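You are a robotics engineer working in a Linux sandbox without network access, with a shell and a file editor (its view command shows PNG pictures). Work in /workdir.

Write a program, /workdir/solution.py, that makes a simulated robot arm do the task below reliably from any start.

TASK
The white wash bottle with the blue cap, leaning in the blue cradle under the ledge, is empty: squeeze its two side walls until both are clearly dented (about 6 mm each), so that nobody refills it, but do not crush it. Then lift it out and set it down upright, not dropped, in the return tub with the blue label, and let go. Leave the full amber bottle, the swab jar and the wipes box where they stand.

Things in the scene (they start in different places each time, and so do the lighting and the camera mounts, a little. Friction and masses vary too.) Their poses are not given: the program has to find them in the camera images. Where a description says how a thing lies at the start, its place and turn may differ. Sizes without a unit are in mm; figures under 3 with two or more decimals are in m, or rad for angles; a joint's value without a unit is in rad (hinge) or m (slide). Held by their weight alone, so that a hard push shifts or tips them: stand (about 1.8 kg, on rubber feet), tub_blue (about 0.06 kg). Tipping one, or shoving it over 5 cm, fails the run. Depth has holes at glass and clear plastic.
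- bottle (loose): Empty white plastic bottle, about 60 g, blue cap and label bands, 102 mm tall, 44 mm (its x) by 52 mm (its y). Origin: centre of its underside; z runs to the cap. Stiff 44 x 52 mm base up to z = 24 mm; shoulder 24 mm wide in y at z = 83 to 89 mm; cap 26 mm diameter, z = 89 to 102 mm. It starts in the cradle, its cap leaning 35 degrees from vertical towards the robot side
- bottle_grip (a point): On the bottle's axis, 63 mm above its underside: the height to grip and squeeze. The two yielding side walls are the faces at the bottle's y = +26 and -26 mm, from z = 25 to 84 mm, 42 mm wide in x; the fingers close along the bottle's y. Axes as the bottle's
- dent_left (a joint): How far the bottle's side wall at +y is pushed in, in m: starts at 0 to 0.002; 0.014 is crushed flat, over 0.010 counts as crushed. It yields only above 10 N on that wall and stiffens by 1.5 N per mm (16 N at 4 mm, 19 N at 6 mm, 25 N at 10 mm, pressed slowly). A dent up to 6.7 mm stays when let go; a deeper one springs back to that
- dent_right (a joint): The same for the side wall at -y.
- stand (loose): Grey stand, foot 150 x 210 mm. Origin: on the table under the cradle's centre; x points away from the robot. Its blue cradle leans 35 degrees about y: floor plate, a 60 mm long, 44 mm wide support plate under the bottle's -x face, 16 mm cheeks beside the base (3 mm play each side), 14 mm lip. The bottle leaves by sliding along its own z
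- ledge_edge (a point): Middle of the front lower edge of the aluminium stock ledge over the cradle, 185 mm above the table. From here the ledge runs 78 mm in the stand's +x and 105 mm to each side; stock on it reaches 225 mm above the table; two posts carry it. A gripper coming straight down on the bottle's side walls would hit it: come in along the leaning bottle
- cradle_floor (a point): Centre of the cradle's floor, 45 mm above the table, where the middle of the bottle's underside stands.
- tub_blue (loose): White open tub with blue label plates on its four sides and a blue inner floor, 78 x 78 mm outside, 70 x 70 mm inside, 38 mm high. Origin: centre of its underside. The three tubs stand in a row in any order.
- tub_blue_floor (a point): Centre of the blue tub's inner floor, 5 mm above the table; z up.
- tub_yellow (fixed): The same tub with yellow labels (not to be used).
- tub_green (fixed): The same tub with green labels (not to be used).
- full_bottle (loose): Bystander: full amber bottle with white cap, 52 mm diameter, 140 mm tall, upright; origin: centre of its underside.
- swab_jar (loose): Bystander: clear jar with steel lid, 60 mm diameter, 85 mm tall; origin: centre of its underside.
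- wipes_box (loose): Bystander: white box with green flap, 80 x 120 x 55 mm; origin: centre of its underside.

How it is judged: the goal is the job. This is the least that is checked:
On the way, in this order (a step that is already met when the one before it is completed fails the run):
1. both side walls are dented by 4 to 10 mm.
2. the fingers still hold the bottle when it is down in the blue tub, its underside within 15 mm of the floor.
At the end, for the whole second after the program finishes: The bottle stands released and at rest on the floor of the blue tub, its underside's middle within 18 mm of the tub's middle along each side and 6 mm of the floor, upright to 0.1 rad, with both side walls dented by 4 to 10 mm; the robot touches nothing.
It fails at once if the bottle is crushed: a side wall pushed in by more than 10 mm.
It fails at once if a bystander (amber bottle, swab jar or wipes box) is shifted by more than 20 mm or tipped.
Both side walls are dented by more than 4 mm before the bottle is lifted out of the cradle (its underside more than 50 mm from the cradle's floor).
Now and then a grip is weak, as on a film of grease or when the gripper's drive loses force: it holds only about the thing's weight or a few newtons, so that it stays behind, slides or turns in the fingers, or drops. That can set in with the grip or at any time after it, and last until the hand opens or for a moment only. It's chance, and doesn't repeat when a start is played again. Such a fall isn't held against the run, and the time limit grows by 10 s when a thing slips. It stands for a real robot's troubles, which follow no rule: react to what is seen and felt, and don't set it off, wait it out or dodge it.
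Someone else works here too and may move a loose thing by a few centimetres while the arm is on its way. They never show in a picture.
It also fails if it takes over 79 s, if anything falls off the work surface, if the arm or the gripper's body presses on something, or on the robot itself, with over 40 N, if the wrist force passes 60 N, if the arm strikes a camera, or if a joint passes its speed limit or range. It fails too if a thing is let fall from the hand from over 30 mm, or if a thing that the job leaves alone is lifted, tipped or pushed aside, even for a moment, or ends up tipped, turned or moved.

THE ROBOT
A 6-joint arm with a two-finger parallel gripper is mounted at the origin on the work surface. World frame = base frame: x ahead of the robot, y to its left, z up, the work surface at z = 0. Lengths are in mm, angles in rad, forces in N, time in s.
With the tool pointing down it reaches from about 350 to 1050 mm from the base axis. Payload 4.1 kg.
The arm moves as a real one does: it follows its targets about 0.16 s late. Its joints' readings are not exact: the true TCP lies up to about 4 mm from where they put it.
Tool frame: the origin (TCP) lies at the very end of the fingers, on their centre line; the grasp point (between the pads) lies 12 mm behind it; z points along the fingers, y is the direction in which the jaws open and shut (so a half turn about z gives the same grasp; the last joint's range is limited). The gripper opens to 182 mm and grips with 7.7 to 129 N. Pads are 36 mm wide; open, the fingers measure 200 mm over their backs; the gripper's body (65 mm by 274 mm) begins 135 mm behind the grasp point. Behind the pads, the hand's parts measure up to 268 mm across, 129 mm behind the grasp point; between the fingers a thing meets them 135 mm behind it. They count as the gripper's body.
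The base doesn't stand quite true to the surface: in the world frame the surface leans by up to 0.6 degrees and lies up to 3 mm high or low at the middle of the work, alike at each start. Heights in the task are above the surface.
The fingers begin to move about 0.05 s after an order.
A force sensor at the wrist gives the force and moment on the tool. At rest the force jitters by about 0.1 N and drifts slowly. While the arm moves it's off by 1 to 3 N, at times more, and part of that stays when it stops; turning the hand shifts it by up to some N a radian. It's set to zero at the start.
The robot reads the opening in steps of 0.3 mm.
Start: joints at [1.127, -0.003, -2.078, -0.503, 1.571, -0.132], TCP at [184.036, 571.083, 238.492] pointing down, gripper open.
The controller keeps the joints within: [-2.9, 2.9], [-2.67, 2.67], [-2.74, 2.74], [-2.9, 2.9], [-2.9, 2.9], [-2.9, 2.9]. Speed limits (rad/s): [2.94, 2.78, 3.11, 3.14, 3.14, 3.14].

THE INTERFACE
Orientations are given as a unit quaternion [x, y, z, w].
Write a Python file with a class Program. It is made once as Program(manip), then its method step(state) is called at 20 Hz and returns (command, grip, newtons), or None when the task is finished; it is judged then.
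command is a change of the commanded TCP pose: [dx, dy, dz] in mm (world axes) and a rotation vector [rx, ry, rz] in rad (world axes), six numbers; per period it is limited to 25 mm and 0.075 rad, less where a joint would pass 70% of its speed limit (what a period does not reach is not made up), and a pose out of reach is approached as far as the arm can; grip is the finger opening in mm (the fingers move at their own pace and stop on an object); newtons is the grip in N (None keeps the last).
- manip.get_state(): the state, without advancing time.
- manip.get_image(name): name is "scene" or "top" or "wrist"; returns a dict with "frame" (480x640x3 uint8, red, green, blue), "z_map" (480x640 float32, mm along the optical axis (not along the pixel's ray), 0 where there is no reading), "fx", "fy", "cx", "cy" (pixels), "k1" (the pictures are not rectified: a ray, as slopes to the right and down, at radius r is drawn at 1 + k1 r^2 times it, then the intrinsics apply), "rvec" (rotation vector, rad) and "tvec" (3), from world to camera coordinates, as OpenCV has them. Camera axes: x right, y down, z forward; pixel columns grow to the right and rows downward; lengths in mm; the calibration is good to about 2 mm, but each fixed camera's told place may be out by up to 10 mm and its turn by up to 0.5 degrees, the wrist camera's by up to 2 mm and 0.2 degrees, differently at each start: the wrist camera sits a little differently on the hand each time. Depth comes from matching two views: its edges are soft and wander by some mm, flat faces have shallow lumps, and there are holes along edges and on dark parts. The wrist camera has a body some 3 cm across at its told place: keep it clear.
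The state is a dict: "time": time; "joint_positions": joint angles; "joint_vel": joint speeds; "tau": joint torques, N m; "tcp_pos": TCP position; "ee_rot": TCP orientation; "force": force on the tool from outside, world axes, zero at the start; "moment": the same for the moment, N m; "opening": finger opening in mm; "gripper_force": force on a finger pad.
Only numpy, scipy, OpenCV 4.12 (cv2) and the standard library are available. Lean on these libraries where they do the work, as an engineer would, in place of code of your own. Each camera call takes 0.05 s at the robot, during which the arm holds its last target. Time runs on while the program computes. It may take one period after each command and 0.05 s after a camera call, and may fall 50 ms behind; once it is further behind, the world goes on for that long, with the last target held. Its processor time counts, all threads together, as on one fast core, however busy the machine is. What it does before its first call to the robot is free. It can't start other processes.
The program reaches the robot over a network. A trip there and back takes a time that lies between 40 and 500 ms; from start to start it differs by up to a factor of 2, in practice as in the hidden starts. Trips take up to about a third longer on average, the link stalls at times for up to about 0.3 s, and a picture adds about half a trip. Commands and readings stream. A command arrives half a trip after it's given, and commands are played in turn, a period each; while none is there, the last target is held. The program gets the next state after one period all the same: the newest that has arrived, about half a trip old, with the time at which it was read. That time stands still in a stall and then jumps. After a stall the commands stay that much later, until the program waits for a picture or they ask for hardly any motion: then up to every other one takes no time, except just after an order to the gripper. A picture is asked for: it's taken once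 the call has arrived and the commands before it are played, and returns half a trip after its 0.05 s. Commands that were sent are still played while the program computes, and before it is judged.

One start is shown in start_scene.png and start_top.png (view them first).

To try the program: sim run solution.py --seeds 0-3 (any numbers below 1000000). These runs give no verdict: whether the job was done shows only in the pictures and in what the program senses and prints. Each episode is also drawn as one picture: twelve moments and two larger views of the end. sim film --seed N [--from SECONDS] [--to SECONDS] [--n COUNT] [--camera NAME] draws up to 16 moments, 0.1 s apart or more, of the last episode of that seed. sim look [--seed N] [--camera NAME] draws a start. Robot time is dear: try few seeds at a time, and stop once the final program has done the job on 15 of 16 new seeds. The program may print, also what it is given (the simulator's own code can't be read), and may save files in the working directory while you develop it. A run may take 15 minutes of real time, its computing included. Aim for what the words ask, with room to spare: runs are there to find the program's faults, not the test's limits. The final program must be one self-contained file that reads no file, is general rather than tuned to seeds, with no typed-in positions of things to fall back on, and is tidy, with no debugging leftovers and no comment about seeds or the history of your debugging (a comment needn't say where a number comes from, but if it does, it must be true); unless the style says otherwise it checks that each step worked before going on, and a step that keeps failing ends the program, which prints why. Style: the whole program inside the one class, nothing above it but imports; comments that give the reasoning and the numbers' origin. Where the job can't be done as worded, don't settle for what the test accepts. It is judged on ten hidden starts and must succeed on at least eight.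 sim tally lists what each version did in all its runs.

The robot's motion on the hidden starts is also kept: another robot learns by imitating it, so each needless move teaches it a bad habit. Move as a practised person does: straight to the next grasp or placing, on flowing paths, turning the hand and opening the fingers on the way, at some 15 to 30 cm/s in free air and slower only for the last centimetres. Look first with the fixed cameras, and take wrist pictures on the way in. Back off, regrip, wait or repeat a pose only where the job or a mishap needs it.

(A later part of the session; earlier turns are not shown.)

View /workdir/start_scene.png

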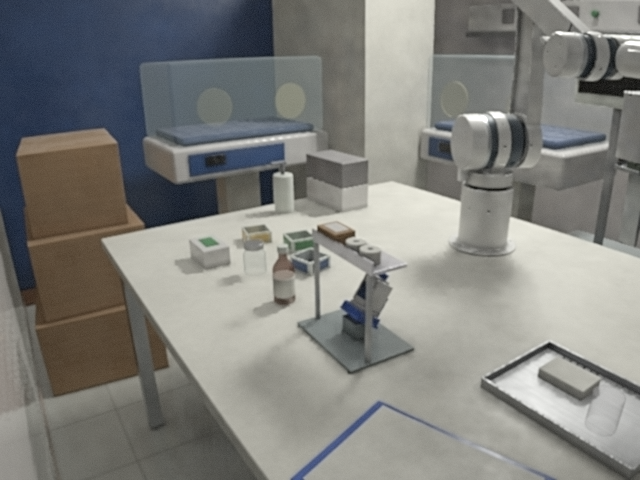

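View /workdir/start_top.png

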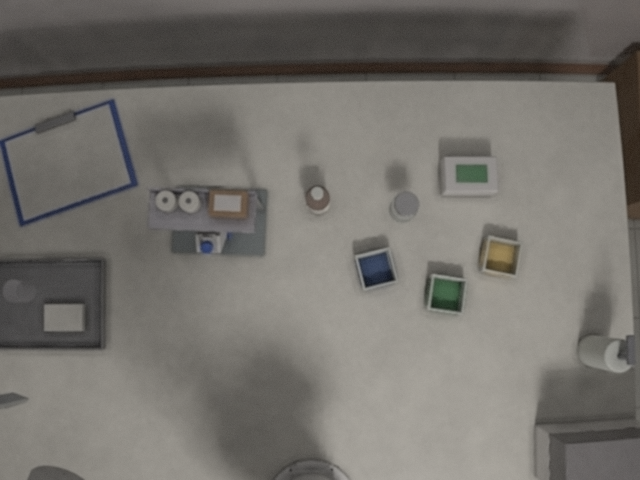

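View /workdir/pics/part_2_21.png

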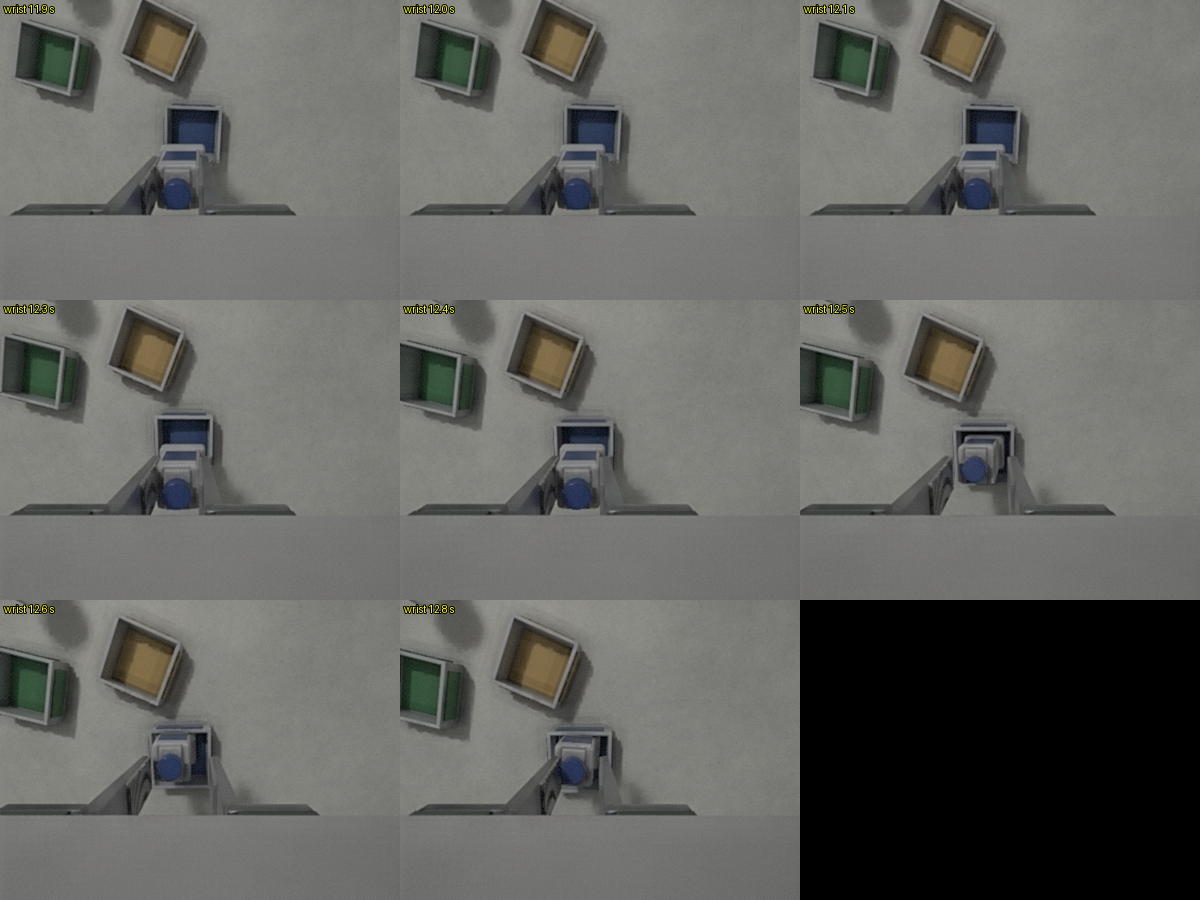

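```bash
cd /workdir; sed -n 1,620p solution.py
```

```bash
cd /workdir; sed -n '620,$p' solution.py; awk 'length>100{print FILENAME": "FNR": "length}' solution.py
```

```text
from itertools import product
from types import SimpleNamespace

import cv2
import numpy as np
from scipy.interpolate import BSpline
from scipy.ndimage import uniform_filter1d
from scipy.optimize import least_squares
from scipy.spatial.transform import Rotation
from scipy.stats import theilslopes


class Program:
    """Dent the wash bottle in its cradle, then stand it in the blue tub.

    The top camera gives the layout, good to 1 or 2 cm. The wrist camera gives the
    millimetres on the way in; as it rides on the hand, the arm's own error cancels.
    The job is a generator that yields one command per period. Poses are 4 x 4
    matrices; lengths are in mm, angles in rad, forces in N.
    """

    PERIOD = 0.05
    SPEED = 280.0           # mm/s in free air
    ACCEL = 700.0           # mm/s^2: 7 % of g adds little load to a weak grip
    TURN_SPEED = 1.3        # rad/s for the hand and for each joint: below what the controller clips
    ATTEMPTS = 5            # grasps; about as many as the time limit allows

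    # A wall yields at 10 N plus 1.5 N/mm, so 19 N makes the 6 mm dent and 17 N holds
    # without deepening it. Crushing would take 25 N.
    SQUEEZE_FORCE = 19.0
    HOLD_FORCE = 17.0
    SQUEEZE_STOP = 37.0     # a second safeguard: 7.5 mm a wall, should the force run high
    WALLS = 52.0            # across the undented side walls
    GRIP_HEIGHT = 63.0      # on the bottle's axis
    PAD_DEPTH = 12.0        # from the grasp point to the TCP
    CAP = np.array([0.0, 0.0, 95.5])    # the cap's centre, in the bottle
    LEAN = np.radians(35.0)
    LEDGE_X = -32.0         # the ledge's front edge in the stand and the height of its upper
    LEDGE_TOP = 193.0       # face, both measured in wrist pictures
    RIM = 33.0              # a tub's rim above its inner floor

    class Failure(Exception):
        """A step that cannot be made to work; it ends the program."""

    def __init__(self, manip):
        self.manip = manip
        self.state = None
        self.target = None          # the commanded TCP pose
        self.opening = 182.0
        self.force = self.SQUEEZE_FORCE
        self.rays = {}              # per camera: each pixel's undistorted ray
        self.eye = None             # the TCP's pose in the wrist camera
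        self.first_top = None       # the top view before anything moved
        self.stand = None
        self.tub = None             # pose of the blue tub's inner floor
        self.clutter = None         # points on everything but the stand and the bottle
        self.watch = None           # the running move's (force at its start, limit, holding)
        self.dented = False
        self.set_down = False       # the fingers held the bottle until it stood in the tub
        self.script = self._job()

    def step(self, state):
        self.state = state
        try:
            return next(self.script, None)
        except self.Failure as reason:
            print(f"Stopped: {reason}.")
            return None

    # ------------------------------------------------------------------ the job

    def _job(self):
        self.target = self._tcp()
        self._look("wrist")     # gives the camera's place on the hand, while the arm is still
        self._survey()
        plan = self._plan_in_cradle(self._seat())
        if plan is None:
            raise self.Failure("the arm cannot reach the bottle in its cradle")
        self.opening = plan.opening
        yield from self._travel([], plan.entry[0])
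        expected = self._seat()
        for attempt in range(self.ATTEMPTS + 1):
            view, bottle = yield from self._locate(expected)
            if self.set_down and self._stands_in_tub(bottle):
                print("Done: the dented bottle stands in the blue tub.")
                return
            if attempt == self.ATTEMPTS:
                break
            self.set_down = False
            plan, expected = yield from self._reach(view, bottle)
            if plan is None:
                continue
            if not (yield from self._close(plan)):
                yield from self._back_off(plan)
            elif plan.placeable:
                expected = yield from self._deliver(plan)
            else:
                expected = yield from self._lay_aside(plan)
        raise self.Failure(f"the bottle is not in the tub after {self.ATTEMPTS} attempts")

    def _locate(self, expected):
        """Find the bottle with the wrist camera, near `expected` or wherever it fell."""
        for attempt in range(4):
            view = self._look("wrist")
            if not self.dented or np.linalg.norm(self.target[:3, 3] - self._seat()[:3, 3]) < 200:
                self._update_stand(view)
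            near = [self._seat()]
            if self.dented:     # a bottle that slides back may also perch on the cradle's lip
                near += [expected, self._seat() @ self._pose([10.0, 0, 14.0], y=-0.3)]
            bottle = self._find_bottle(view, near)
            if bottle is None:
                bottle = self._search_bottle(view)
            if bottle is not None:
                return view, bottle
            print("The bottle is not in the wrist picture: looking from above.")
            yield from self._go_and_see(attempt)
        raise self.Failure("the bottle cannot be found")

    def _go_and_see(self, attempt):
        """Bring the wrist camera over whatever is new on the table in the top view."""
        spot = self._newcomer(self._look("top"))
        seat = self._seat()
        plan = self._plan_in_cradle(seat)
        if attempt == 0 and plan and (spot is None or np.linalg.norm(spot[:2] - seat[:2, 3]) < 80):
            # Most likely it stayed in the cradle, where it is no newcomer.
            yield from self._travel([], plan.entry[0])
            return
        if spot is None:
            # The arm itself is the likeliest cover: draw it back and up.
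            spot = self.target[:3, 3] * [0.85, 0.85, 0.0]
        heading = np.arctan2(spot[1], spot[0])
        over = self._pose([spot[0], spot[1], 210.0 + 40.0 * attempt], z=heading)
        yield from self._travel([], over @ self._pose([-30.0, 0, 0], x=np.pi))
        yield from self._settle()

    def _reach(self, view, bottle):
        """Put the open fingers round the bottle. Returns the plan (None if it failed) and
        the bottle's pose."""
        plan = self._plan_grasp(view, bottle)
        self.opening = plan.opening
        shift, turn = self._gap(self.target, plan.entry[0])
        if shift > 60 or turn > 0.35:
            # Seen from afar only: come round and look again on the way in.
            yield from self._travel([], plan.entry[0], plan.obstacles)
            view = self._look("wrist")
            seen = self._find_bottle(view, [plan.bottle])
            if seen is None or self._gap(seen, plan.bottle)[1] > 0.2:
                return None, bottle
            plan = self._replan(plan, seen)
        way_in = plan.entry[1:]
        for _ in range(3):
            bumped = yield from self._follow(self._curve(way_in), last=30.0, limit=12.0)
            bumped = bumped or (yield from self._settle())
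            if bumped:
                print("The fingers met something on the way in.")
                break
            # Someone may have moved the stand since the last picture, and squeezing off
            # centre would dent one wall only.
            view = self._look("wrist")
            seen = self._find_bottle(view, [plan.bottle], doubt=0.05)   # the ledge may hide most
            if seen is None:
                break
            point = [0, 0, self.GRIP_HEIGHT]
            error = self._apply(np.linalg.solve(plan.bottle, seen), point) - point
            if np.abs(error).max() < 3.0:
                plan.held = np.linalg.solve(view.tcp, seen)
                return plan, seen
            if np.abs(error).max() > 15.0:
                break
            plan = self._replan(plan, plan.bottle @ self._pose(error))
            way_in = plan.entry[-1:]
        yield from self._back_off(plan)
        return None, plan.bottle

    def _back_off(self, plan):
        """Open and withdraw the way the hand came."""
        self.opening = plan.opening
        here = self.target[:3, 3]
        left = np.linalg.norm(here - plan.entry[0][:3, 3])
        way = [p for p in plan.entry[:0:-1]
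               if np.linalg.norm(p[:3, 3] - plan.entry[0][:3, 3]) < left - 5]
        yield from self._follow(self._curve(way + plan.entry[:1]), first=40.0, limit=40.0)

    def _close(self, plan):
        """Close on the bottle, denting it if that is still to do. True if the grip is sound."""
        for _ in range(3):
            if self.dented:
                self.force = self.HOLD_FORCE
                width, stop = plan.width, plan.width - 6.0
            else:
                self.force = self.SQUEEZE_FORCE
                width, stop = self.WALLS, self.SQUEEZE_STOP
            balanced = yield from self._press(width + 5.0, stop)
            opening, force = self.state["opening"], self.state["gripper_force"]
            # Dented walls are 40 mm apart; 42 mm is still 5 mm a wall.
            widest = width + 4.0 if self.dented else 42.0
            if force > 0.85 * self.force and opening < widest and (balanced or self.dented):
                self.dented = True
                # Aiming 3 mm inside the walls keeps the force up, yet the fingers cannot
                # snap on to the cap if the bottle slides away.
                self.force, self.opening = self.HOLD_FORCE, opening - 3.0
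                return True
            print(f"The grip is not sound ({force:.1f} N at {opening:.1f} mm): opening again.")
            self.opening = width + 12.0
            yield from self._await_fingers()
            if force > 0.85 * self.force:
                return False        # full force at the wrong width: the hand is badly placed
        return False

    def _press(self, near, stop):
        """Close briskly to `near`, then slowly to `stop`, as the wall's law is for slow pressing.

        The wrist's sideways force is the difference between the two walls' forces, so the
        hand gives way to it to make the dents equal. True if they are.
        """
        rest = self.state["force"].copy()
        across = self.target[:3, 1]
        history, given = [], 0.0
        while len(history) < 40:
            fast = self.opening > near
            self.opening = max(self.opening - 7.0, near) if fast else max(self.opening - 0.7, stop)
            side = (self.state["force"] - rest) @ across
            # 0.03 mm a period per newton stays stable with half a second of delay.
            give = 0.03 * np.clip(side, -10, 10) if abs(side) > 2.0 and abs(given) < 6 else 0.0
            given += give
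            yield self._order(self._pose(give * across) @ self.target)
            if self.opening == stop:
                history.append((self.state["time"], self.state["opening"]))
                then = [o for t, o in history if t <= self.state["time"] - 0.15]
                firm = self.state["gripper_force"] > 0.95 * self.force
                if firm and then and then[-1] - self.state["opening"] < 0.2 and abs(side) < 3.0:
                    break
        return abs(side) < 3.0      # 3 N makes 2 mm of difference between the dents

    def _deliver(self, plan):
        """Carry the bottle to the tub, set it down and let go. Returns where it should be."""
        held, way_out = plan.held, plan.exit
        for _ in range(3):
            place = self._choose_placing(held, 35.0)     # the tub's place is still rough
            trouble = yield from self._travel(way_out, self._hover(place, held), held=held)
            if trouble:
                break
            view = self._look("wrist")
            seen = self._find_held(view, held)
            if seen is None:
                trouble = "lost"
                break
            held, way_out = seen, []
            if not self._update_tub(view):
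                print("The blue tub is not under the hand: looking from above.")
                self.tub = self._find_tub_from_above(self._look("top"), self.tub)
                continue
            trouble, held = yield from self._lower(held)
            if trouble != "blocked":
                break
            print("The bottle did not reach the tub's floor: lifting it again.")
            way_out = [self._pose([0, 0, 30.0]) @ self.target]
        else:
            raise self.Failure("the bottle cannot be lowered into the blue tub")

        self.set_down = trouble is None
        return (yield from self._let_go(held, trouble))

    def _lay_aside(self, plan):
        """Move an awkwardly lying bottle to where a better grasp is open. Returns its pose."""
        print("The bottle cannot be stood up from where it lies: moving it to a clear spot.")
        place = self._choose_clear_spot(plan)
        above = self._pose([0, 0, 60.0]) @ place
        trouble = yield from self._travel(plan.exit, above, held=plan.held)
        if not trouble:
            trouble = yield from self._follow(self._curve([place]), last=12.0, limit=7.0, holding=True)
            trouble = trouble or (yield from self._settle())
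            if trouble == "bump" and self.target[2, 3] < place[2, 3] + 12:
                trouble = None      # the table
        return (yield from self._let_go(plan.held, trouble))

    def _let_go(self, held, trouble):
        """End a carry: open the fingers and clear the bottle. Returns its last known pose."""
        if trouble == "bump":
            raise self.Failure("the hand met something while it carried the bottle")
        bottle = self.target @ held
        self.opening = self.state["opening"] + 22.0
        yield from self._await_fingers()
        # 80 mm back takes the fingertips above the cap.
        back = 80.0
        if trouble == "lost":
            print("The bottle slipped from the fingers.")
            back = min(back, 150.0 - self.target[2, 3])
        if back > 5:
            away = self._ease(self.target @ self._pose([0, 0, -back]))
            yield from self._follow(self._curve([away]), first=80.0)
        return bottle

    def _lower(self, held):
        """Lower the held bottle on to the tub's floor. Returns the trouble, if any, and the
        bottle's pose in the hand."""
        place = self._choose_placing(held, 15.0)
        heights = [self.RIM + 30, self.RIM + 18, self.RIM, 15.0]
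        for _ in range(3):
            # The arm stops about 1 mm short of its target, and the pads let any excess slide.
            way = [self._pose([0, 0, h]) @ place for h in heights + [-1.5]]
            trouble = yield from self._follow(self._curve(way), last=10.0, limit=7.0, holding=True)
            trouble = trouble or (yield from self._settle())
            if trouble == "lost":
                return trouble, held
            if trouble == "bump" and abs(self.target[2, 3] - place[2, 3]) < 4.0:
                return None, held
< truncated lines 308-375 >
...                for back in (84.0, 72.0, 50.0, 25.0)] + [bottle @ grip]
            leave = [bottle @ self._pose([x, 0, z], y=np.radians(a)) @ grip for x, z, a in way_out]
            poses = np.array(entry + leave)
            if self._reachable(poses).all() and self._clearance(poses, ledge, 40.0).min() > 4:
                return SimpleNamespace(bottle=bottle, entry=entry, exit=leave, opening=92.0,
                                       width=40.0, obstacles=None, placeable=True)
        return None

    def _fingers_down(self):
        """The TCP in a frame at the grasp point whose z runs back up the fingers."""
        return self._pose([0, 0, -self.PAD_DEPTH], x=np.pi)

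    def _ease(self, pose):
        """Straighten a leaning hand about its fingertips until the arm can hold the pose."""
        options = np.array([pose @ self._pose(y=-a) for a in np.radians(np.arange(0, 21, 2))])
        return options[np.argmax(self._reachable(options))]

    def _plan_fallen(self, view, bottle):
        """The best clear grasp of a bottle that stands or lies anywhere.

        The hand comes in at a slant from the cap's side, so that a lying bottle's quarter
        turn is shared between the picking and the placing. A grasp from which the bottle
        cannot be stood in the tub is a last resort, good for moving it only.
        """
        table = self.stand[2, 3]
        seen = view.points[view.solid & ~view.hand]
        seen = seen[(np.linalg.norm(seen[:, :2] - bottle[:2, 3], axis=1) < 300)
                    & (seen[:, 2] > table + 5)][::3]
        seen = seen[self._bottle_distance(self._apply(np.linalg.inv(bottle), seen)) > 7]
        known = self._obstacles()
        obstacles = np.vstack([self._columns(seen, 6.0), known[known[:, 2] > 90]])
        best, best_cost = None, np.inf
        for cost, grasp, width, direct in sorted(self._grasps(bottle), key=lambda g: g[0]):
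            if cost > best_cost:
                break
            entry = [grasp @ self._pose([0, 0, -back]) for back in (90, 75, 50, 25, 0)]
            if not self._reachable(np.array(entry)).all():
                continue
            room = self._clearance(np.array(entry[::2]), obstacles, width + 16).min()
            if room < 1.5:
                continue
            placeable = direct and self._placings(np.linalg.solve(grasp, bottle)) != []
            cost += 0.01 * max(12 - room, 0) ** 2 + 4.0 * (direct and not placeable)
            if cost < best_cost:
                best_cost = cost
                best = SimpleNamespace(bottle=bottle, entry=entry, width=width, obstacles=obstacles,
                                       opening=width + 16 + min(room, 10), placeable=placeable)
        if best is None:
            raise self.Failure("no clear grasp of the fallen bottle is in reach")
        # Lift it straight up, unless the ledge is overhead; then back out along the fingers.
        grasp = best.entry[-1]
        up = np.array([self._pose([0, 0, h]) @ grasp for h in (20.0, 45.0, 70.0, 95.0)])
        room = self._clearance(up, known[known[:, 2] > 150], 44.0, np.linalg.solve(grasp, bottle))
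        if room.min() > 12 and self._reachable(up).all():
            best.exit = list(up)
        else:
            best.exit = [self._pose([0, 0, 15.0]) @ p for p in best.entry[-2::-1]]
        return best

    def _grasps(self, bottle):
        """Grasps from above that keep the pads off the table, as (cost, TCP pose, the bottle's
        width there, whether the fingers would stay above the tub's rim)."""
        slants = np.radians([0, 20, -20, 35, -35, 45, -45, 55, -55, 70, -70, 90, -90])
        # (height on the bottle, slant from its axis, spin about the fingers, widths in y and x):
        # across the body, across the base, and from end to end.
        holds = [(height, slant, 0.0, (40.0, 42.0)) for height in (63, 48, 80) for slant in slants]
        holds += [(8, slant, 0.0, (52.0, 44.0)) for slant in slants[-2:]]
        holds += [(51, np.pi / 2, spin, (102.0, 102.0)) for spin in slants[-2:]]
        for (height, slant, spin, widths), side, shallow in product(holds, range(4), (0, 8)):
            grasp = (bottle @ self._pose([0, 0, height], z=side * np.pi / 2) @ self._pose(y=slant)
                     @ self._pose([0, 0, shallow], z=spin) @ self._fingers_down())
            width = widths[side % 2]
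            tilt = np.arccos(np.clip(-grasp[2, 2], -1, 1))
            lowest = grasp[2, 3] - 18 * abs(grasp[2, 0]) - (width / 2 + 22) * abs(grasp[2, 1])
            if tilt < 1.0 and lowest > self.stand[2, 3] + 4:
                direct = abs(slant) < 1.0 and height >= self.GRIP_HEIGHT
                cost = (tilt ** 2 + (slant ** 2 if direct else 4.0) + 0.02 * shallow
                        + 0.15 * (side % 2) + 0.02 * abs(height - self.GRIP_HEIGHT)
                        + 0.2 * self._gap(self.target, grasp)[1])
                yield cost, grasp, width, direct

    def _choose_clear_spot(self, plan):
        """The TCP pose that lays the bottle down near by with room for a slanted grasp."""
        obstacles = np.vstack([self._obstacles(), plan.obstacles[::4]])
        # It is laid on whichever face is lowest now.
        roll = np.pi / 2 * np.round(np.arctan2(plan.bottle[2, 1], -plan.bottle[2, 0]) / (np.pi / 2))
        rest = self.stand[2, 3] + (22.0 if abs(np.cos(roll)) > 0.5 else 26.0)
        here = plan.bottle[:2, 3]
        options = []
        for radius, bearing, turn in product(range(380, 640, 50), np.arange(-4, 5) * 0.14,
                                             (0.0, 0.8, -0.8, 1.5, -1.5)):
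            bearing += np.arctan2(here[1], here[0])
            lying = (self._pose(z=bearing) @ self._pose([radius, 0, rest], z=turn)
                     @ self._pose(y=np.pi / 2))
            place = lying @ self._pose(z=roll) @ np.linalg.inv(plan.held)
            cost = np.linalg.norm(lying[:2, 3] - here) + 80 * self._gap(self.target, place)[1]
            options.append((cost, lying, place))
        for _, lying, place in sorted(options, key=lambda option: option[0]):
            regrasp = lying @ self._pose([0, 0, self.GRIP_HEIGHT], y=-np.pi / 4) @ self._fingers_down()
            poses = np.array([p @ self._pose([0, 0, -back])
                              for p in (place, regrasp) for back in (0, 90)])
            if (self._reachable(poses).all()
                    and self._clearance(poses[:2], obstacles, plan.opening, plan.held).min() > 25
                    and self._clearance(poses[2:], obstacles, 66.0).min() > 25):
                return place
        raise self.Failure("there is no clear spot to lay the bottle on")

    def _placings(self, held):
        """The TCP poses, of the four ways round, that stand the bottle square in the tub,
        each with the room that it leaves the hand's wide body."""
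        obstacles = self._obstacles()
        obstacles = obstacles[obstacles[:, 2] > 55]     # the hand stays above the tubs
        options = []
        for quarter in range(4):
            place = self.tub @ self._pose(z=quarter * np.pi / 2) @ np.linalg.inv(held)
            poses = np.array([place, self._hover(place, held), place @ self._pose([0, 0, -80.0])])
            if self._reachable(poses, elbow=2.73).all():    # no leaning can spare the elbow here
                options.append((place, self._clearance(poses, obstacles, 62.0, held).min()))
        return [option for option in options if option[1] > 5]

    def _choose_placing(self, held, margin):
        """The placing with the least turning, unless it leaves less room than `margin`."""
        def cost(option):
            turn = abs(self._angles(option[0])[0] - self._angles(self.target)[0])
            return turn + 0.02 * max(margin - option[1], 0) ** 2

        options = self._placings(held)
        if not options:
            raise self.Failure("the arm cannot stand the bottle in the blue tub")
        return min(options, key=cost)[0]

    def _hover(self, place, held):
        """The pose for the last picture: late, as the tub may yet be moved, but above the rims
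        even if the bottle has slid, and short enough to see the tub past the bottle."""
        above = self._pose([0, 0, self.RIM + 42]) @ place
        to_camera = self.eye @ np.linalg.inv(above)
        corners = self._apply(self.eye @ held, list(product((-22, 22), (-26, 26), (0, 90))))
        # The hand and its load fill the picture's lower part; the tub's middle should be
        # drawn 0.06 rad (some 20 mm) above them.
        slope = (corners[:, 1] / corners[:, 2]).min() - 0.06
        sight = np.array([0, 1, -slope])
        ahead = place[:3, 0] * [1, 1, 0] / np.hypot(*place[:2, 0])
        rim = self._apply(to_camera @ self.tub, [0, 0, self.RIM])
        short = -(sight @ rim) / (sight @ to_camera[:3, :3] @ ahead)
        return self._pose(-np.clip(short, 0, 220) * ahead) @ above

    def _route(self, way_out, goal, obstacles, held):
        """Guide poses from `way_out` down to `goal`: straight, or bowed aside and upwards at
        three places as little as the obstacles and the arm's reach demand."""
        start = way_out[-1] if way_out else self.target
        ends = np.array([start, goal])
        guides = self._curve([goal], start, 11)[[3, 6, 9]]
        guides[:, 2, 3] += np.array([0, 0.5, 1]) * min(0.15 * self._gap(start, goal)[0], 35.0)
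        aside = np.cross([0, 0, 1], goal[:3, 3] - start[:3, 3])
        aside /= max(np.linalg.norm(aside), 1e-6)
        room_at_ends = self._clearance(ends, obstacles, self.opening, held)
        leaving = self._gap(self.target, start)[0]

        def assess(bow):
            way = way_out + [self._pose(side * aside + [0, 0, up]) @ pose
                             for (side, up), pose in zip(bow.reshape(3, 2), guides)] + [goal]
            poses = self._curve(way, count=50)
            poses = poses[np.argmax(np.linalg.norm(poses[:, :3, 3] - self.target[:3, 3], axis=1)
                                    >= leaving):]
            room = self._clearance(poses, obstacles, self.opening, held)
            # 30 mm of room covers the top camera's error; near the ends there may be less.
            to_ends = np.linalg.norm(poses[:, None, :3, 3] - ends[:, :3, 3], axis=2)
            wanted = np.minimum(30.0, (0.7 * room_at_ends + 0.1 * to_ends).min(axis=1))
            bad = (room < 0.7 * wanted) | ~self._reachable(poses)
            fault = (np.maximum(wanted - room, 0) ** 2).sum() + 300 * bad.sum()
            return SimpleNamespace(cost=fault + 0.003 * bow @ bow, fault=fault, bow=bow, way=way,
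                                   clear=(room > wanted / 3).all())

        best = assess(np.zeros(6))
        # A move shifts one guide or several neighbours: to either side, or up or down.
        moves = [np.kron(which, how) for how in ([1, 0], [-1, 0], [0, 1], [0, -1])
                 for which in ([1, 0, 0], [0, 1, 0], [0, 0, 1], [0, 1, 1], [1, 1, 1])]
        for stride in (160, 80, 80, 40, 40, 40, 20, 20) if best.fault > 20 else ():
            bows = [best.bow + stride * move for move in moves]
            best = min([best] + [assess(bow) for bow in bows if bow[1::2].min() >= 0],
                       key=lambda option: option.cost)
        if not best.clear:
            raise self.Failure("there is no clear path for the hand")
        return best.way

    def _obstacles(self):
        """Points on the things to keep clear of; the stand's come from its known shape."""
        front, back = self.LEDGE_X, self.LEDGE_X + 78
        parts = [np.mgrid[front:back:6j, -105:105:15j, 187:187:1j],         # ledge
                 np.mgrid[front + 25:back:4j, -100:100:11j, 225:225:1j],    # stock
                 np.mgrid[back - 8:back - 8:1j, -95:95:2j, 20:170:9j],      # posts
                 np.mgrid[-52:25:5j, -22:22:3j, 75:75:1j]]                  # cradle
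        stand = np.vstack([p.reshape(3, -1).T for p in parts])
        return np.vstack([self.clutter, self._apply(self.stand, stand)])

    @staticmethod
    def _columns(points, cell):
        """Thin points out to a grid. Cameras see tops only, so fill in underneath, except
        under the ledge."""
        low = points[:, 2] < 165
        filled = [points] + [points[low & (points[:, 2] > d + 15)] - [0, 0, d]
                             for d in range(20, 160, 20)]
        filled = np.vstack(filled)
        keys = np.floor(filled / cell).astype(np.int64) @ [1 << 40, 1 << 20, 1]
        return filled[np.unique(keys, return_index=True)[1]]

    def _hand_distance(self, local, opening):
        """Distance of points in the tool frame from the fingers, the body and the camera."""
        mirrored = np.stack([local[..., 0], np.abs(local[..., 1]), local[..., 2]], axis=-1)
        return np.minimum.reduce([
            self._box(mirrored, [0, opening / 2 + 5, -71], [18, 5, 71]),
            self._box(local, [0, 0, -250], [33, 137, 109]),
            self._box(local, [80, 20, -244], [20, 20, 20])])

    def _clearance(self, poses, points, opening, held=None):
        """For each TCP pose, the room between the points and the wrist, hand and load."""
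        local = (points[None] - poses[:, None, :3, 3]) @ poses[:, :3, :3]
        distance = self._hand_distance(local, opening)
        for joint in self._arm(poses)[1:]:      # housings, taken as balls of 70 mm radius
            distance = np.fmin(distance, np.linalg.norm(points - joint[:, None], axis=2) - 70)
        if held is not None:
            in_bottle = (local - held[:3, 3]) @ held[:3, :3]
            distance = np.minimum(distance, self._box(in_bottle, [0, 0, 48], [22, 26, 48]))
        return distance.min(axis=1)

    def _arm(self, poses):
        """Inverse kinematics in the arm's starting posture: the joint angles (NaN out of
        reach) and the places of the fourth and fifth joints. The link lengths are fitted to
        the arm's joint and TCP readings."""
        shoulder, upper, fore, sideways, wrist, tool = 311.58, 448.26, 426.54, 78.7, 222.74, 315.54
        x, z = poses[:, :3, 0], poses[:, :3, 2]
        hub = poses[:, :3, 3] - tool * z
        with np.errstate(invalid="ignore"):
            q1 = (np.arctan2(hub[:, 1], hub[:, 0])
                  - np.arcsin(sideways / np.hypot(hub[:, 0], hub[:, 1])))
            outward = np.column_stack([np.cos(q1), np.sin(q1), 0 * q1])
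            axis = np.cross([0, 0, 1], outward)
            link = np.cross(z, axis)
            link /= np.linalg.norm(link, axis=1, keepdims=True)
            fourth = hub - wrist * link
            r, h = (fourth * outward).sum(1), fourth[:, 2] - shoulder
            bend = np.arccos((r * r + h * h - upper ** 2 - fore ** 2) / (2 * upper * fore))
            q2 = np.arctan2(r, h) - np.arctan2(fore * np.sin(bend), upper + fore * np.cos(bend))
            q4 = np.arctan2((link * outward).sum(1), link[:, 2]) - q2 - bend
            q5 = np.arccos(-(z * axis).sum(1))
            q6 = np.arctan2((x * np.cross(z, link)).sum(1), (x * link).sum(1))
```

```text
            q6 = np.arctan2((x * np.cross(z, link)).sum(1), (x * link).sum(1))
        return np.column_stack([q1, q2, -bend, q4, q5, q6]), fourth, hub

    def _reachable(self, poses, elbow=2.7):
        """Inside the joint ranges with a margin, away from the stretched elbow and the
        wrist's singularity, the wrist neither folded against the forearm nor near the table."""
        q, fourth, fifth = self._arm(poses)
        inside = (q > [-2.8, -1.2, -elbow, -2.35, 0.5, -2.7]) & (q < [2.8, 1.5, -0.4, 1.5, 2.6, 2.7])
        return inside.all(axis=1) & (fourth[:, 2] > 135) & (fifth[:, 2] > 170)

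    # ------------------------------------------------------------------ motion

    def _travel(self, way_out, goal, obstacles=None, held=None):
        """Leave by `way_out` and come down to `goal` in one sweep."""
        way = self._route(way_out, goal, self._obstacles() if obstacles is None else obstacles, held)
        return (yield from self._follow(self._curve(way), first=35.0 if way_out else None,
                                        holding=held is not None))

    def _angles(self, pose):
        """A TCP orientation as (heading, tilt about x, tilt about y). The heading is counted
        from the arm's own direction, so blending never winds the last joint past its stop."""
        axis = np.cross([0, 0, -1.0], pose[:3, 2])
        tilt = axis * np.arccos(np.clip(-pose[2, 2], -1, 1)) / max(np.linalg.norm(axis), 1e-9)
        x = Rotation.from_rotvec(-tilt).apply(pose[:3, 0])
        hub = pose[:3, 3] - 315.0 * pose[:3, 2]
        arm = np.arctan2(hub[1], hub[0])
        heading = arm + (np.arctan2(x[1], x[0]) - arm + np.pi) % (2 * np.pi) - np.pi
        return np.array([heading, tilt[0], tilt[1]])

    def _curve(self, way, start=None, count=200):
        """Poses on a B-spline from the present target, guided by `way`, to its last pose."""
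        way = [self.target if start is None else start] + list(way)
        control = np.array([np.r_[p[:3, 3], self._angles(p)] for p in way])
        degree = min(3, len(way) - 1)
        knots = np.r_[[0] * degree, np.linspace(0, 1, len(way) - degree + 1), [1] * degree]
        c = BSpline(knots, control, degree)(np.linspace(0, 1, count))
        poses = np.tile(np.eye(4), (count, 1, 1))
        poses[:, :3, 3] = c[:, :3]
        poses[:, :3, :3] = (Rotation.from_rotvec(np.c_[c[:, 4:], np.zeros(count)])
                            * Rotation.from_euler("z", c[:, 3:4])
                            * Rotation.from_euler("x", np.pi)).as_matrix()
        return poses

    def _follow(self, poses, first=None, last=None, limit=25.0, holding=False):
        """Run along the poses, from rest to rest. `first` and `last` are slow speeds for the
        ends. Returns "bump" if the force changes by `limit`, "lost" if the load goes."""
        if poses[:, 2, 2].max() > -0.35 or poses[:, 2, 3].min() < self.stand[2, 3]:
            raise self.Failure("a planned move would take the hand into the table")
        turns = Rotation.from_matrix(poses[:, :3, :3])
        spins = (turns[1:] * turns[:-1].inv()).as_rotvec()
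        joints = np.nan_to_num(np.abs(np.diff(self._arm(poses)[0], axis=0))).max(axis=1)
        angle = np.maximum(np.linalg.norm(spins, axis=1), np.where(joints < 1, joints, 0))
        shifts = np.diff(poses[:, :3, 3], axis=0)
        # A turn counts as some length too, so that turning on the spot also ramps up.
        steps = np.maximum(np.linalg.norm(shifts, axis=1), 60.0 * angle) + 1e-6
        done = np.r_[0, np.cumsum(steps)]
        bends = np.linalg.norm(np.diff(shifts / steps[:, None], axis=0), axis=1) / steps[1:]
        speed = np.r_[0, np.minimum(self.TURN_SPEED * steps[1:] / (angle[1:] + 1e-9),
                                    np.sqrt(self.ACCEL / (bends + 1e-9))), 0]
        speed = np.minimum(speed, self.SPEED)
        # Gently at first: a joint that starts or reverses sticks, and the hand strays by some mm.
        for slow, ramp in ((first, 1.8 * done), (last, 2.3 * (done[-1] - done))):
            if slow is not None:
                speed = np.minimum(speed, slow + ramp)
        # No faster anywhere than the acceleration allows from, or down to, any other place.
        speed = np.sqrt((speed ** 2 + 2 * self.ACCEL * np.abs(done[:, None] - done)).min(axis=1))
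        times = np.r_[0, np.cumsum(2 * steps / (speed[1:] + speed[:-1]))]
        ticks = np.arange(0, times[-1] + 2 * self.PERIOD, self.PERIOD)
        index = uniform_filter1d(np.interp(ticks, times, np.arange(len(poses))), 3, mode="nearest")

        self.watch = (self.state["force"].copy(), limit, holding)
        for position in index:
            trouble = yield from self._trouble()
            if trouble:
                return trouble
            i = min(int(position), len(poses) - 2)
            part = position - i
            pose = poses[i] + part * (poses[i + 1] - poses[i])
            pose[:3, :3] = Rotation.from_rotvec(part * spins[i]).as_matrix() @ poses[i, :3, :3]
            yield self._order(pose)
        return None

    def _trouble(self):
        """Check on the running move. After a bump, take back the commands sent since."""
        rest, limit, holding = self.watch
        if holding and self.state["gripper_force"] < 3 and self.state["opening"] < self.opening + 1:
            self.watch = (rest, np.inf, False)
            return "lost"
        if np.linalg.norm(self.state["force"] - rest) > limit:
            self.watch = (rest, np.inf, False)
            touch = self._tcp()
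            parts = 1 + int(self._gap(self.target, touch)[0] / 15)
            for pose in self._curve([touch], count=parts + 1)[1:]:
                yield self._order(pose)
            return "bump"
        return None

    def _settle(self):
        """Wait until the arm has caught up with its target, still watching the last move."""
        for _ in range(40):
            trouble = yield from self._trouble()
            if trouble:
                return trouble
            shift, turn = self._gap(self.target, self._tcp())
            if shift < 2.5 and turn < 0.01 and np.abs(self.state["joint_vel"]).max() < 0.015:
                return None
            yield self._order(self.target)
        # The controller drops what it cannot reach, so carry on from where the arm is.
        self.target = self._tcp()
        return None

    def _await_fingers(self):
        """Wait until the fingers have opened as ordered."""
        for _ in range(50):
            yield self._order(self.target)
            if self.state["opening"] > self.opening - 8:
                return
        raise self.Failure("the fingers do not open")

    def _order(self, pose):
        turn = Rotation.from_matrix(pose[:3, :3] @ self.target[:3, :3].T).as_rotvec()
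        command = np.r_[pose[:3, 3] - self.target[:3, 3], turn]
        self.target = pose
        return command, float(self.opening), float(self.force)



    def _tcp(self):
        pose = self._pose(self.state["tcp_pos"])
        pose[:3, :3] = Rotation.from_quat(self.state["ee_rot"]).as_matrix()
        return pose

    # ------------------------------------------------------------------ seeing

    def _look(self, camera):
        """Take a picture and turn it into world points with a mask of what is blue."""
        image = self.manip.get_image(camera)
        self.state = self.manip.get_state()
        lens = np.array([[image["fx"], 0, image["cx"]], [0, image["fy"], image["cy"]], [0, 0, 1]])
        bend = np.array([image["k1"], 0, 0, 0])
        depth = image["z_map"]
        if camera not in self.rays:
            pixels = np.indices(depth.shape, np.float32)[::-1].reshape(2, -1).T
            flat = cv2.undistortPoints(pixels[:, None].copy(), lens, bend).reshape(*depth.shape, 2)
            self.rays[camera] = np.dstack([flat, np.ones_like(depth)])
        from_world = self._pose(image["tvec"])
        from_world[:3, :3] = Rotation.from_rotvec(image["rvec"]).as_matrix()
        pose = np.linalg.inv(from_world)
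        rays = self.rays[camera] @ pose[:3, :3].T.astype(np.float32)
        points = rays * depth[..., None] + pose[:3, 3].astype(np.float32)
        # Soft edges smear points along the line of sight: drop slopes steeper than 8 to 1.
        filled = cv2.medianBlur(depth, 3)
        jump = cv2.morphologyEx(filled, cv2.MORPH_GRADIENT, np.ones((3, 3), np.uint8))
        solid = (depth > 0) & (jump < 2 * 8 * depth / image["fx"])
        # Blueness is the log of blue over red, less that of the greys, which carry the light's
        # tint. Blue parts read 0.27 even when washed out; the bluish grey stand reads 0.1.
        red, green, blue = cv2.split(cv2.GaussianBlur(image["frame"], (3, 3), 0) + np.float32(8))
        blueness = np.log(blue / red)
        greys = blueness[::8, ::8][np.abs(blueness[::8, ::8]) < 0.2]
        blueness = np.where(blue > green, blueness - np.median(greys), 0)
        view = SimpleNamespace(points=points, rays=rays, depth=depth, solid=solid,
                               blueness=blueness, blue=blueness > 0.18, hand=np.zeros_like(solid),
                               origin=pose[:3, 3], from_world=from_world, lens=lens, bend=bend)
        if camera == "wrist":
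            # The state is newer than the picture, so the hand's pose comes from the camera's.
            if self.eye is None:
                self.eye = from_world @ self._tcp()
            view.tcp = pose @ self.eye
            # The fingertips are 260 mm from the camera; the rest of the hand is nearer.
            close = (depth > 0) & (depth < 275)
            local = self._apply(np.linalg.inv(view.tcp), points[close])
            view.hand[close] = ((local[:, 2] < -125)
                                | (self._hand_distance(local, self.state["opening"]) < 3.5))
        else:
            self._level(view)
        return view

    @staticmethod
    def _level(view):
        """Make a fixed camera's heights count from the table, which its told pose misses by
        up to a centimetre or two."""
        sample = view.points[::8, ::8][view.solid[::8, ::8]]
        sample = np.c_[sample, np.ones(len(sample))]
        plane = np.zeros(3)
        for tolerance in (30, 12, 6, 4):
            on = np.abs(sample[:, 2] - sample[:, [0, 1, 3]] @ plane) < tolerance
            plane = np.linalg.lstsq(sample[on][:, [0, 1, 3]], sample[on, 2], rcond=None)[0]
        view.points[..., 2] -= view.points[..., :2] @ plane[:2] + plane[2]

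    @staticmethod
    def _blobs(mask, least):
        """Pixel indices of the mask's connected parts that have `least` pixels or more."""
        count, labels, stats, _ = cv2.connectedComponentsWithStats(mask.astype(np.uint8))
        for label in range(1, count):
            left, top, width, height, area = stats[label]
            if area >= least:
                rows, columns = np.nonzero(labels[top:top + height, left:left + width] == label)
                yield rows + top, columns + left

    def _survey(self):
        """Find the stand, the blue tub and the obstacles in one top picture."""
        for _ in range(3):
            view = self._look("top")
            self.stand = self._find_stand(view)
            self.tub = self._find_tub_from_above(view, None)
            if self.stand is not None and self.tub is not None:
                break
        else:
            raise self.Failure("the top camera does not show the stand and the blue tub")
        self.first_top = view
        points = view.points[view.depth > 0]
        points = points[(points[:, 2] > 18) & (points[:, 2] < 165)]
        on_stand = self._box(self._apply(np.linalg.inv(self.stand), points),
                             [0, 0, 0], [75, 105, 300]) < 12
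        between = (self.stand[:2, 3] + self.tub[:2, 3]) / 2
        near = np.linalg.norm(points[:, :2] - between, axis=1) < 480
        robot = np.linalg.norm(points[:, :2], axis=1) < 200
        self.clutter = self._columns(points[near & ~on_stand & ~robot], 16.0)

    def _find_stand(self, view):
        """The stand's pose from its ledge: a 78 x 210 mm patch, 185 to 225 mm up."""
        height = view.points[..., 2]
        mask = (view.solid & ~view.hand & (height > 176) & (height < 240)).astype(np.uint8)
        for blob in self._blobs(cv2.dilate(mask, np.ones((5, 5), np.uint8)), 800):
            points = view.points[blob][mask[blob] > 0]
            centre, size, angle = cv2.minAreaRect(points[:, :2].copy())
            if not (195 < max(size) < 235 and 45 < min(size) < 105):
                continue
            yaw = np.radians(angle - 90 if size[0] > size[1] else angle)
            if np.cos(yaw - np.arctan2(centre[1], centre[0])) < 0:
                yaw += np.pi        # the stand's x points away from the robot
            frame = self._pose([*centre, 0], z=yaw)
            x, y = ((points[:, :2] - centre) @ frame[:2, :2]).T
            # The front edge is the one side that is straight and never hidden by stock.
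            strips = [(s, x[np.abs(y - s) < 5]) for s in np.arange(-90, 91, 10)]
            edge = np.array([(s, strip.min()) for s, strip in strips if len(strip)])
            slope, front = theilslopes(edge[:, 1], edge[:, 0], method="joint")[:2]
            frame = frame @ self._pose([front, 0, 0], z=-np.arctan(slope))
            top = np.median(points[x < x.min() + 25, 2])
            return frame @ self._pose([-self.LEDGE_X, 0, top - self.LEDGE_TOP])
        return None

    def _update_stand(self, view):
        stand = self._find_stand(view)
        if stand is not None:
            self.stand = stand

    def _find_tub_from_above(self, view, otherwise):
        """The blue tub is the bluest patch of its size that lies low on the table."""
        low = (np.abs(view.points[..., 2] - 8) < 22) | (view.depth == 0)
        for level in (0.25, 0.18, 0.12):
            # Opening removes thin blue lines and the label plates.
            mask = cv2.morphologyEx((low & (view.blueness > level)).astype(np.uint8),
                                    cv2.MORPH_OPEN, np.ones((7, 7), np.uint8))
            for blob in sorted(self._blobs(mask, 250), key=lambda b: -view.blueness[b].mean()):
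                points = view.points[blob][view.depth[blob] > 0]
                if len(points) > 150:
                    centre, size, angle = cv2.minAreaRect(points[:, :2].copy())
                    if min(size) > 42 and max(size) < 92:
                        return self._pose([*centre, 5.0], z=np.radians(angle))
        return otherwise

    def _update_tub(self, view):
        """Fit a square to the rim round the blue floor in a wrist picture. True if it fits."""
        near = np.linalg.norm(view.points[..., :2] - self.tub[:2, 3], axis=2) < 130
        low = near & view.solid & view.blue & (np.abs(view.points[..., 2] - self.tub[2, 3]) < 12)
        blobs = list(self._blobs(cv2.erode(low.astype(np.uint8), np.ones((3, 3), np.uint8)), 200))
        if not blobs:
            return False
        floor = view.points[max(blobs, key=lambda b: len(b[0]))]
        middle = np.median(floor, axis=0)
        points = view.points[near & (view.depth > 0) & ~view.hand]
        rim = points[(np.abs(points[:, 2] - middle[2] - self.RIM) < 6)
                     & (np.linalg.norm(points[:, :2] - middle[:2], axis=1) < 80)]
        if len(rim) < 150:
            return False
        rim, floor = rim[::1 + len(rim) // 300, :2], floor[::1 + len(floor) // 100, :2]

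        def misfit(p):
            turn = np.array([[np.cos(p[2]), -np.sin(p[2])], [np.sin(p[2]), np.cos(p[2])]])
            # The rim's centre line is 37 mm from the middle, and the floor lies inside it.
            return np.r_[np.abs((rim - p[:2]) @ turn).max(axis=1) - 37,
                         np.maximum(np.abs((floor - p[:2]) @ turn).max(axis=1) - 35, 0)]

        yaw = np.arctan2(self.tub[1, 0], self.tub[0, 0])
        fit = min((least_squares(misfit, [*middle[:2], yaw + turn], loss="cauchy", f_scale=2.5,
                                 x_scale=[1, 1, 0.03], max_nfev=30, ftol=1e-4)
                   for turn in (0.0, 0.5, -0.5)), key=lambda f: f.cost)
        on_rim = rim[np.abs(fit.fun[:len(rim)]) < 3.5] - fit.x[:2]
        bearings = np.floor(np.arctan2(on_rim[:, 1], on_rim[:, 0]) / np.radians(10))
        if len(np.unique(bearings)) < 15:       # 150 degrees of rim include a corner
            return False
        self.tub = self._pose([*fit.x[:2], middle[2]], z=fit.x[2])
        return True

    def _newcomer(self, view):
        """Where the top view shows a bottle-sized thing that was not there at the start."""
        before = np.where(self.first_top.depth > 0, self.first_top.points[..., 2], 0)
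        before = cv2.dilate(before.astype(np.float32), np.ones((3, 3), np.uint8))
        height = view.points[..., 2]
        new = view.solid & (height > before + 20) & (height > 25) & (height < 125)
        new = cv2.morphologyEx(new.astype(np.uint8), cv2.MORPH_OPEN, np.ones((5, 5), np.uint8))
        spots = [np.median(view.points[blob], axis=0) for blob in self._blobs(new, 80)]
        spots = [s for s in spots if np.hypot(*s[:2]) > 250]        # not the arm's own base
        return min(spots, key=lambda s: np.linalg.norm(s[:2] - self.target[:2, 3]), default=None)

    # ------------------------------------------------------------------ the bottle's pose

    def _bottle_boxes(self):
        """Base, body and shoulder as (centre, half sizes); the cap is a cylinder on top."""
        wall = 20.0 if self.dented else 25.0
        return [([0, 0, 12], [22, 26, 12]), ([0, 0, 54], [21, wall, 30]),
                ([0, 0, 86], [18, 12, 3])]

    def _bottle_distance(self, local):
        """Signed distance of points in the bottle's frame from its surface.

        Depth is missing along edges, which would let a sharp model slide about on a flat
        face. Edges rounded to 5 mm draw it to the middle.
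        """
        base, body, shoulder = self._bottle_boxes()
        round_ = np.column_stack([np.hypot(local[:, 0], local[:, 1]), 0 * local[:, 0], local[:, 2]])
        return np.minimum.reduce(
            [self._box(round_, self.CAP, [13, 99, 6.5]), self._box(local, *shoulder)]
            + [self._box(local, centre, np.subtract(half, 5)) - 5 for centre, half in (base, body)])

    def _bottle_skin(self):
        """Points on the bottle's surface with their normals, clear of the soft edges."""
        points, normals = [], []
        for centre, half in self._bottle_boxes()[:2]:
            for normal in np.vstack([np.eye(3), -np.eye(3)]):
                spans = [[n * h] if n else np.linspace(4 - h, h - 4, int(h / 3))
                         for n, h in zip(normal, half)]
                points.append(np.reshape(np.meshgrid(*spans), (3, -1)).T + centre)
                normals.append(np.tile(normal, (len(points[-1]), 1)))
        turn = np.linspace(0, 2 * np.pi, 14, endpoint=False)
        ring = np.column_stack([np.cos(turn), np.sin(turn), 0 * turn])
        up = np.tile([0.0, 0.0, 1.0], (len(ring), 1))
        points += [13 * ring + 94 * up, 13 * ring + 98 * up, 9 * ring + 102 * up, 4 * ring + 102 * up]
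        points, normals = np.vstack(points), np.vstack(normals + [ring, ring, up, up])
        outer = self._bottle_distance(points + normals) > 0.9
        return points[outer], normals[outer]

    def _agreement(self, view, bottle, skin, doubt, tolerance=3.0):
        """How well the picture bears out a pose, up to 1: the share of the surface facing the
        camera that is seen in place, less the share that the camera sees through. Surface
        hidden behind something else counts towards the whole by `doubt`."""
        local, normals = skin
        points = self._apply(view.from_world @ bottle, local)
        normals = normals @ (view.from_world @ bottle)[:3, :3].T
        facing = -(normals * points).sum(1) / np.linalg.norm(points, axis=1)
        facing[facing < 0.15] = 0       # no sound depth at a grazing angle
        v, u = self._pixels(view, points)
        depth = view.depth[v, u]
        behind = (depth - points[:, 2]) * facing
        in_place = (depth > 0) & (np.abs(behind) < tolerance)
        through = (depth > 0) & (behind > tolerance)
        # The cap must be blue wherever the hand does not cover it.
        cap = facing * ((local[:, 2] > 90) & ~view.hand[v, u])
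        blue_cap = (cap @ (view.blue[v, u] & (np.abs(behind) < 2 * tolerance)) + 2) / (cap.sum() + 2)
        hidden = (depth > 0) & (behind < -tolerance)
        shape = (facing @ in_place - facing @ through) / (facing @ np.where(hidden, doubt, 1.0))
        return shape * min(1.0, blue_cap / 0.4)

    @staticmethod
    def _pixels(view, points):
        """Rows and columns at which points in the camera's frame are drawn."""
        pixels = cv2.projectPoints(points, np.zeros(3), np.zeros(3), view.lens, view.bend)[0][:, 0]
        return tuple(np.clip(np.rint(pixels[:, ::-1]), 0, [479, 639]).astype(int).T)

    def _caps(self, view):
        """Centres of the blue patches that could be the cap."""
        for blob in self._blobs(view.blue & view.solid & ~view.hand, 60):
            points = view.points[blob]
            middle = np.median(points, axis=0)
            spread = np.percentile(np.linalg.norm(points - middle, axis=1), 90)
            if middle[2] > 20 and 7 < spread < 20:
                sight = middle - view.origin
                yield middle + 7.0 * sight / np.linalg.norm(sight)      # behind its surface

    def _fit_bottle(self, view, guess, stiffness):
        """Fit the bottle's shape to the depth points near a guess. `stiffness` is how firmly
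        its shifts along and turns about its three axes are held to the guess."""
        centre = self._pose([0, 0, self.GRIP_HEIGHT])
        usable = (view.solid & ~view.hand)[::2, ::2]
        points = view.points[::2, ::2][usable]
        points = points[np.abs(points - self._apply(guess, [0, 0, 51.0])).max(axis=1) < 80]

        def pose_of(p):
            move = self._pose(p[:3])
            move[:3, :3] = cv2.Rodrigues(p[3:])[0]
            return guess @ centre @ move @ np.linalg.inv(centre)

        def misfit(p, near, top):
            pose = pose_of(p)
            distance = self._bottle_distance((near - pose[:3, 3]) @ pose[:3, :3])
            # Depth edges wander, colour edges do not: the cap's outline fixes its centre.
            aside = [] if top is None else 8 * ((top - pose[:3, 3]) @ pose[:3, :2])
            return np.r_[np.arcsinh(distance), aside, np.multiply(stiffness, p)]

        p = np.zeros(6)
        for reach in (10.0, 5.0):
            pose = pose_of(p)
            near = points[np.abs(self._bottle_distance((points - pose[:3, 3]) @ pose[:3, :3])) < reach]
            if len(near) < 40:
                break
            top = self._cap_top(view, pose) if reach < 10 else None
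            p = least_squares(misfit, p, args=(near[::1 + len(near) // 350], top), max_nfev=12,
                              x_scale=[1, 1, 1, 0.03, 0.03, 0.03], ftol=1e-3).x
        return pose_of(p)

    def _cap_top(self, view, bottle):
        """The middle of the cap's top by its outline, if the whole disc faces the camera."""
        middle, axis = self._apply(bottle, [0, 0, 102.0]), bottle[:3, 2]
        sight = view.origin - middle
        if sight @ axis < 0.8 * np.linalg.norm(sight):
            return None
        turn = np.linspace(0, 2 * np.pi, 24)
        ring = self._apply(view.from_world @ bottle,
                           np.column_stack([15 * np.cos(turn), 15 * np.sin(turn), 102 + 0 * turn]))
        depth = view.depth[self._pixels(view, ring)]
        if ((depth > 0) & (depth < ring[:, 2] - 20)).any():
            return None
        near = (view.depth[view.blue] == 0) | (
            np.linalg.norm(view.points[view.blue] - middle, axis=1) < 45)
        rays = view.rays[view.blue][near]
        hits = sight - rays * ((sight @ axis) / (rays @ axis))[:, None]
        hits = hits[np.linalg.norm(hits, axis=1) < 19]
        if len(hits) < 100:
            return None
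        across = np.cross(axis, sight)
        across /= np.linalg.norm(across)
        towards = np.cross(across, axis)
        # The cap's side shows towards the camera, so only the far edge is the disc's own.
        far, close = np.percentile(hits @ towards, [0.5, 99.5])
        left, right = np.percentile(hits @ across, [0.5, 99.5])
        if not (22 < right - left < 30 and close - far > 22):
            return None
        return middle + across * (left + right) / 2 + towards * (far + (right - left) / 2)

    def _best_fit(self, view, guesses, stiffness, tries, doubt):
        """Fit the few likeliest guesses. Returns the best agreement and its pose, or None for
        the pose if the picture bears out less than half of it."""
        skin = self._bottle_skin()
        rough = skin[0][::3], skin[1][::3]
        guesses = sorted(guesses, key=lambda g: -self._agreement(view, g, rough, 2 * doubt, 7.0))
        best = 0.5, None
        for guess in guesses[:tries]:
            bottle = self._fit_bottle(view, guess, stiffness)
            score = self._agreement(view, bottle, skin, doubt)
            if score > best[0]:
                best = score, bottle
            if score > 0.8:
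                break
        return best

    def _at_caps(self, poses, caps, reach):
        """The poses, each moved so that its cap lies on each cap seen within `reach`."""
        moves = [(cap - self._apply(pose, self.CAP), pose) for cap in caps for pose in poses]
        return [self._pose(move) @ pose for move, pose in moves if np.linalg.norm(move) < reach]

    def _find_bottle(self, view, expected, doubt=0.15):
        """The bottle, turned about as in one of the expected poses and within 8 cm of it."""
        guesses = expected + self._at_caps(expected, list(self._caps(view)), 80.0)
        # Until it has been handled, the cradle holds the bottle at a known angle.
        stiffness = [0.0] * 3 + [15.0 if self.dented else 80.0] * 3
        return self._best_fit(view, guesses, stiffness, tries=3, doubt=doubt)[1]

    def _find_held(self, view, held):
        """The bottle's pose in the hand. Flat pads keep it midway between them: it can only
        slide along them, and turn about the closing axis."""
        pivot = self._pose([0, 0, -self.PAD_DEPTH])
        poses = [view.tcp @ pivot @ self._pose(y=a) @ np.linalg.inv(pivot) @ held
                 for a in np.radians([0, 12, -12, 25, -25, 40, -40, 60, -60])]
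        across = view.tcp[:3, 1]
        guesses = []
        for guess in poses + self._at_caps(poses, list(self._caps(view)), 50.0):
            aside = (self._apply(guess, [0, 0, self.GRIP_HEIGHT]) - view.tcp[:3, 3]) @ across
            guesses.append(self._pose(-aside * across) @ guess)
        closing = np.abs(held[1, :3]) > 0.7
        stiffness = np.r_[np.where(closing, 3, 0), np.where(closing, 10, 300)]
        bottle = self._best_fit(view, guesses, stiffness, tries=3, doubt=0.2)[1]
        if bottle is None:
            # Hidden behind the hand, perhaps: the fingers' force tells whether it is there.
            return held if self.state["gripper_force"] > 8 else None
        return np.linalg.solve(view.tcp, bottle)

    def _search_bottle(self, view):
        """The bottle in any pose: standing, leaning or lying from each possible cap."""
        poses = [self._pose(z=heading) @ self._pose(y=tilt) @ self._pose(z=roll)
                 for tilt, count in ((0, 3), (0.6, 8), (1.15, 12), (np.pi / 2, 18))
                 for heading in np.arange(count) * 2 * np.pi / count for roll in (0, np.pi / 2)]
        fits = [(0, None)]
        for cap in self._caps(view):
            guesses = [g for g in self._at_caps(poses, [cap], np.inf) if g[2, 3] > -5]
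            fits.append(self._best_fit(view, guesses, [0, 0, 0, 2, 2, 2], tries=3, doubt=0.5))
        return max(fits, key=lambda fit: fit[0])[1]

    # ------------------------------------------------------------------ geometry

    @staticmethod
    def _pose(position=(0.0, 0.0, 0.0), x=0.0, y=0.0, z=0.0):
        """A shift, with a turn about one axis."""
        pose = np.eye(4)
        pose[:3, :3] = cv2.Rodrigues(np.array([x, y, z], float))[0]
        pose[:3, 3] = position
        return pose

    @staticmethod
    def _apply(pose, points):
        return np.asarray(points) @ pose[:3, :3].T + pose[:3, 3]

    @staticmethod
    def _gap(a, b):
        """The distance and the angle between two poses."""
        cosine = (np.trace(a[:3, :3].T @ b[:3, :3]) - 1) / 2
        return np.linalg.norm(a[:3, 3] - b[:3, 3]), np.arccos(np.clip(cosine, -1, 1))

    @staticmethod
    def _box(points, centre, half):
        """Signed distance of points from a box."""
        x, y, z = (np.abs(points[..., i] - centre[i]) - half[i] for i in range(3))
        outside = np.sqrt(np.maximum(x, 0) ** 2 + np.maximum(y, 0) ** 2 + np.maximum(z, 0) ** 2)
        return outside + np.minimum(np.maximum(np.maximum(x, y), z), 0)
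solution.py: 271: 103
solution.py: 473: 103
solution.py: 627: 101
solution.py: 634: 101
solution.py: 958: 102
solution.py: 979: 101
solution.py: 1023: 103
```

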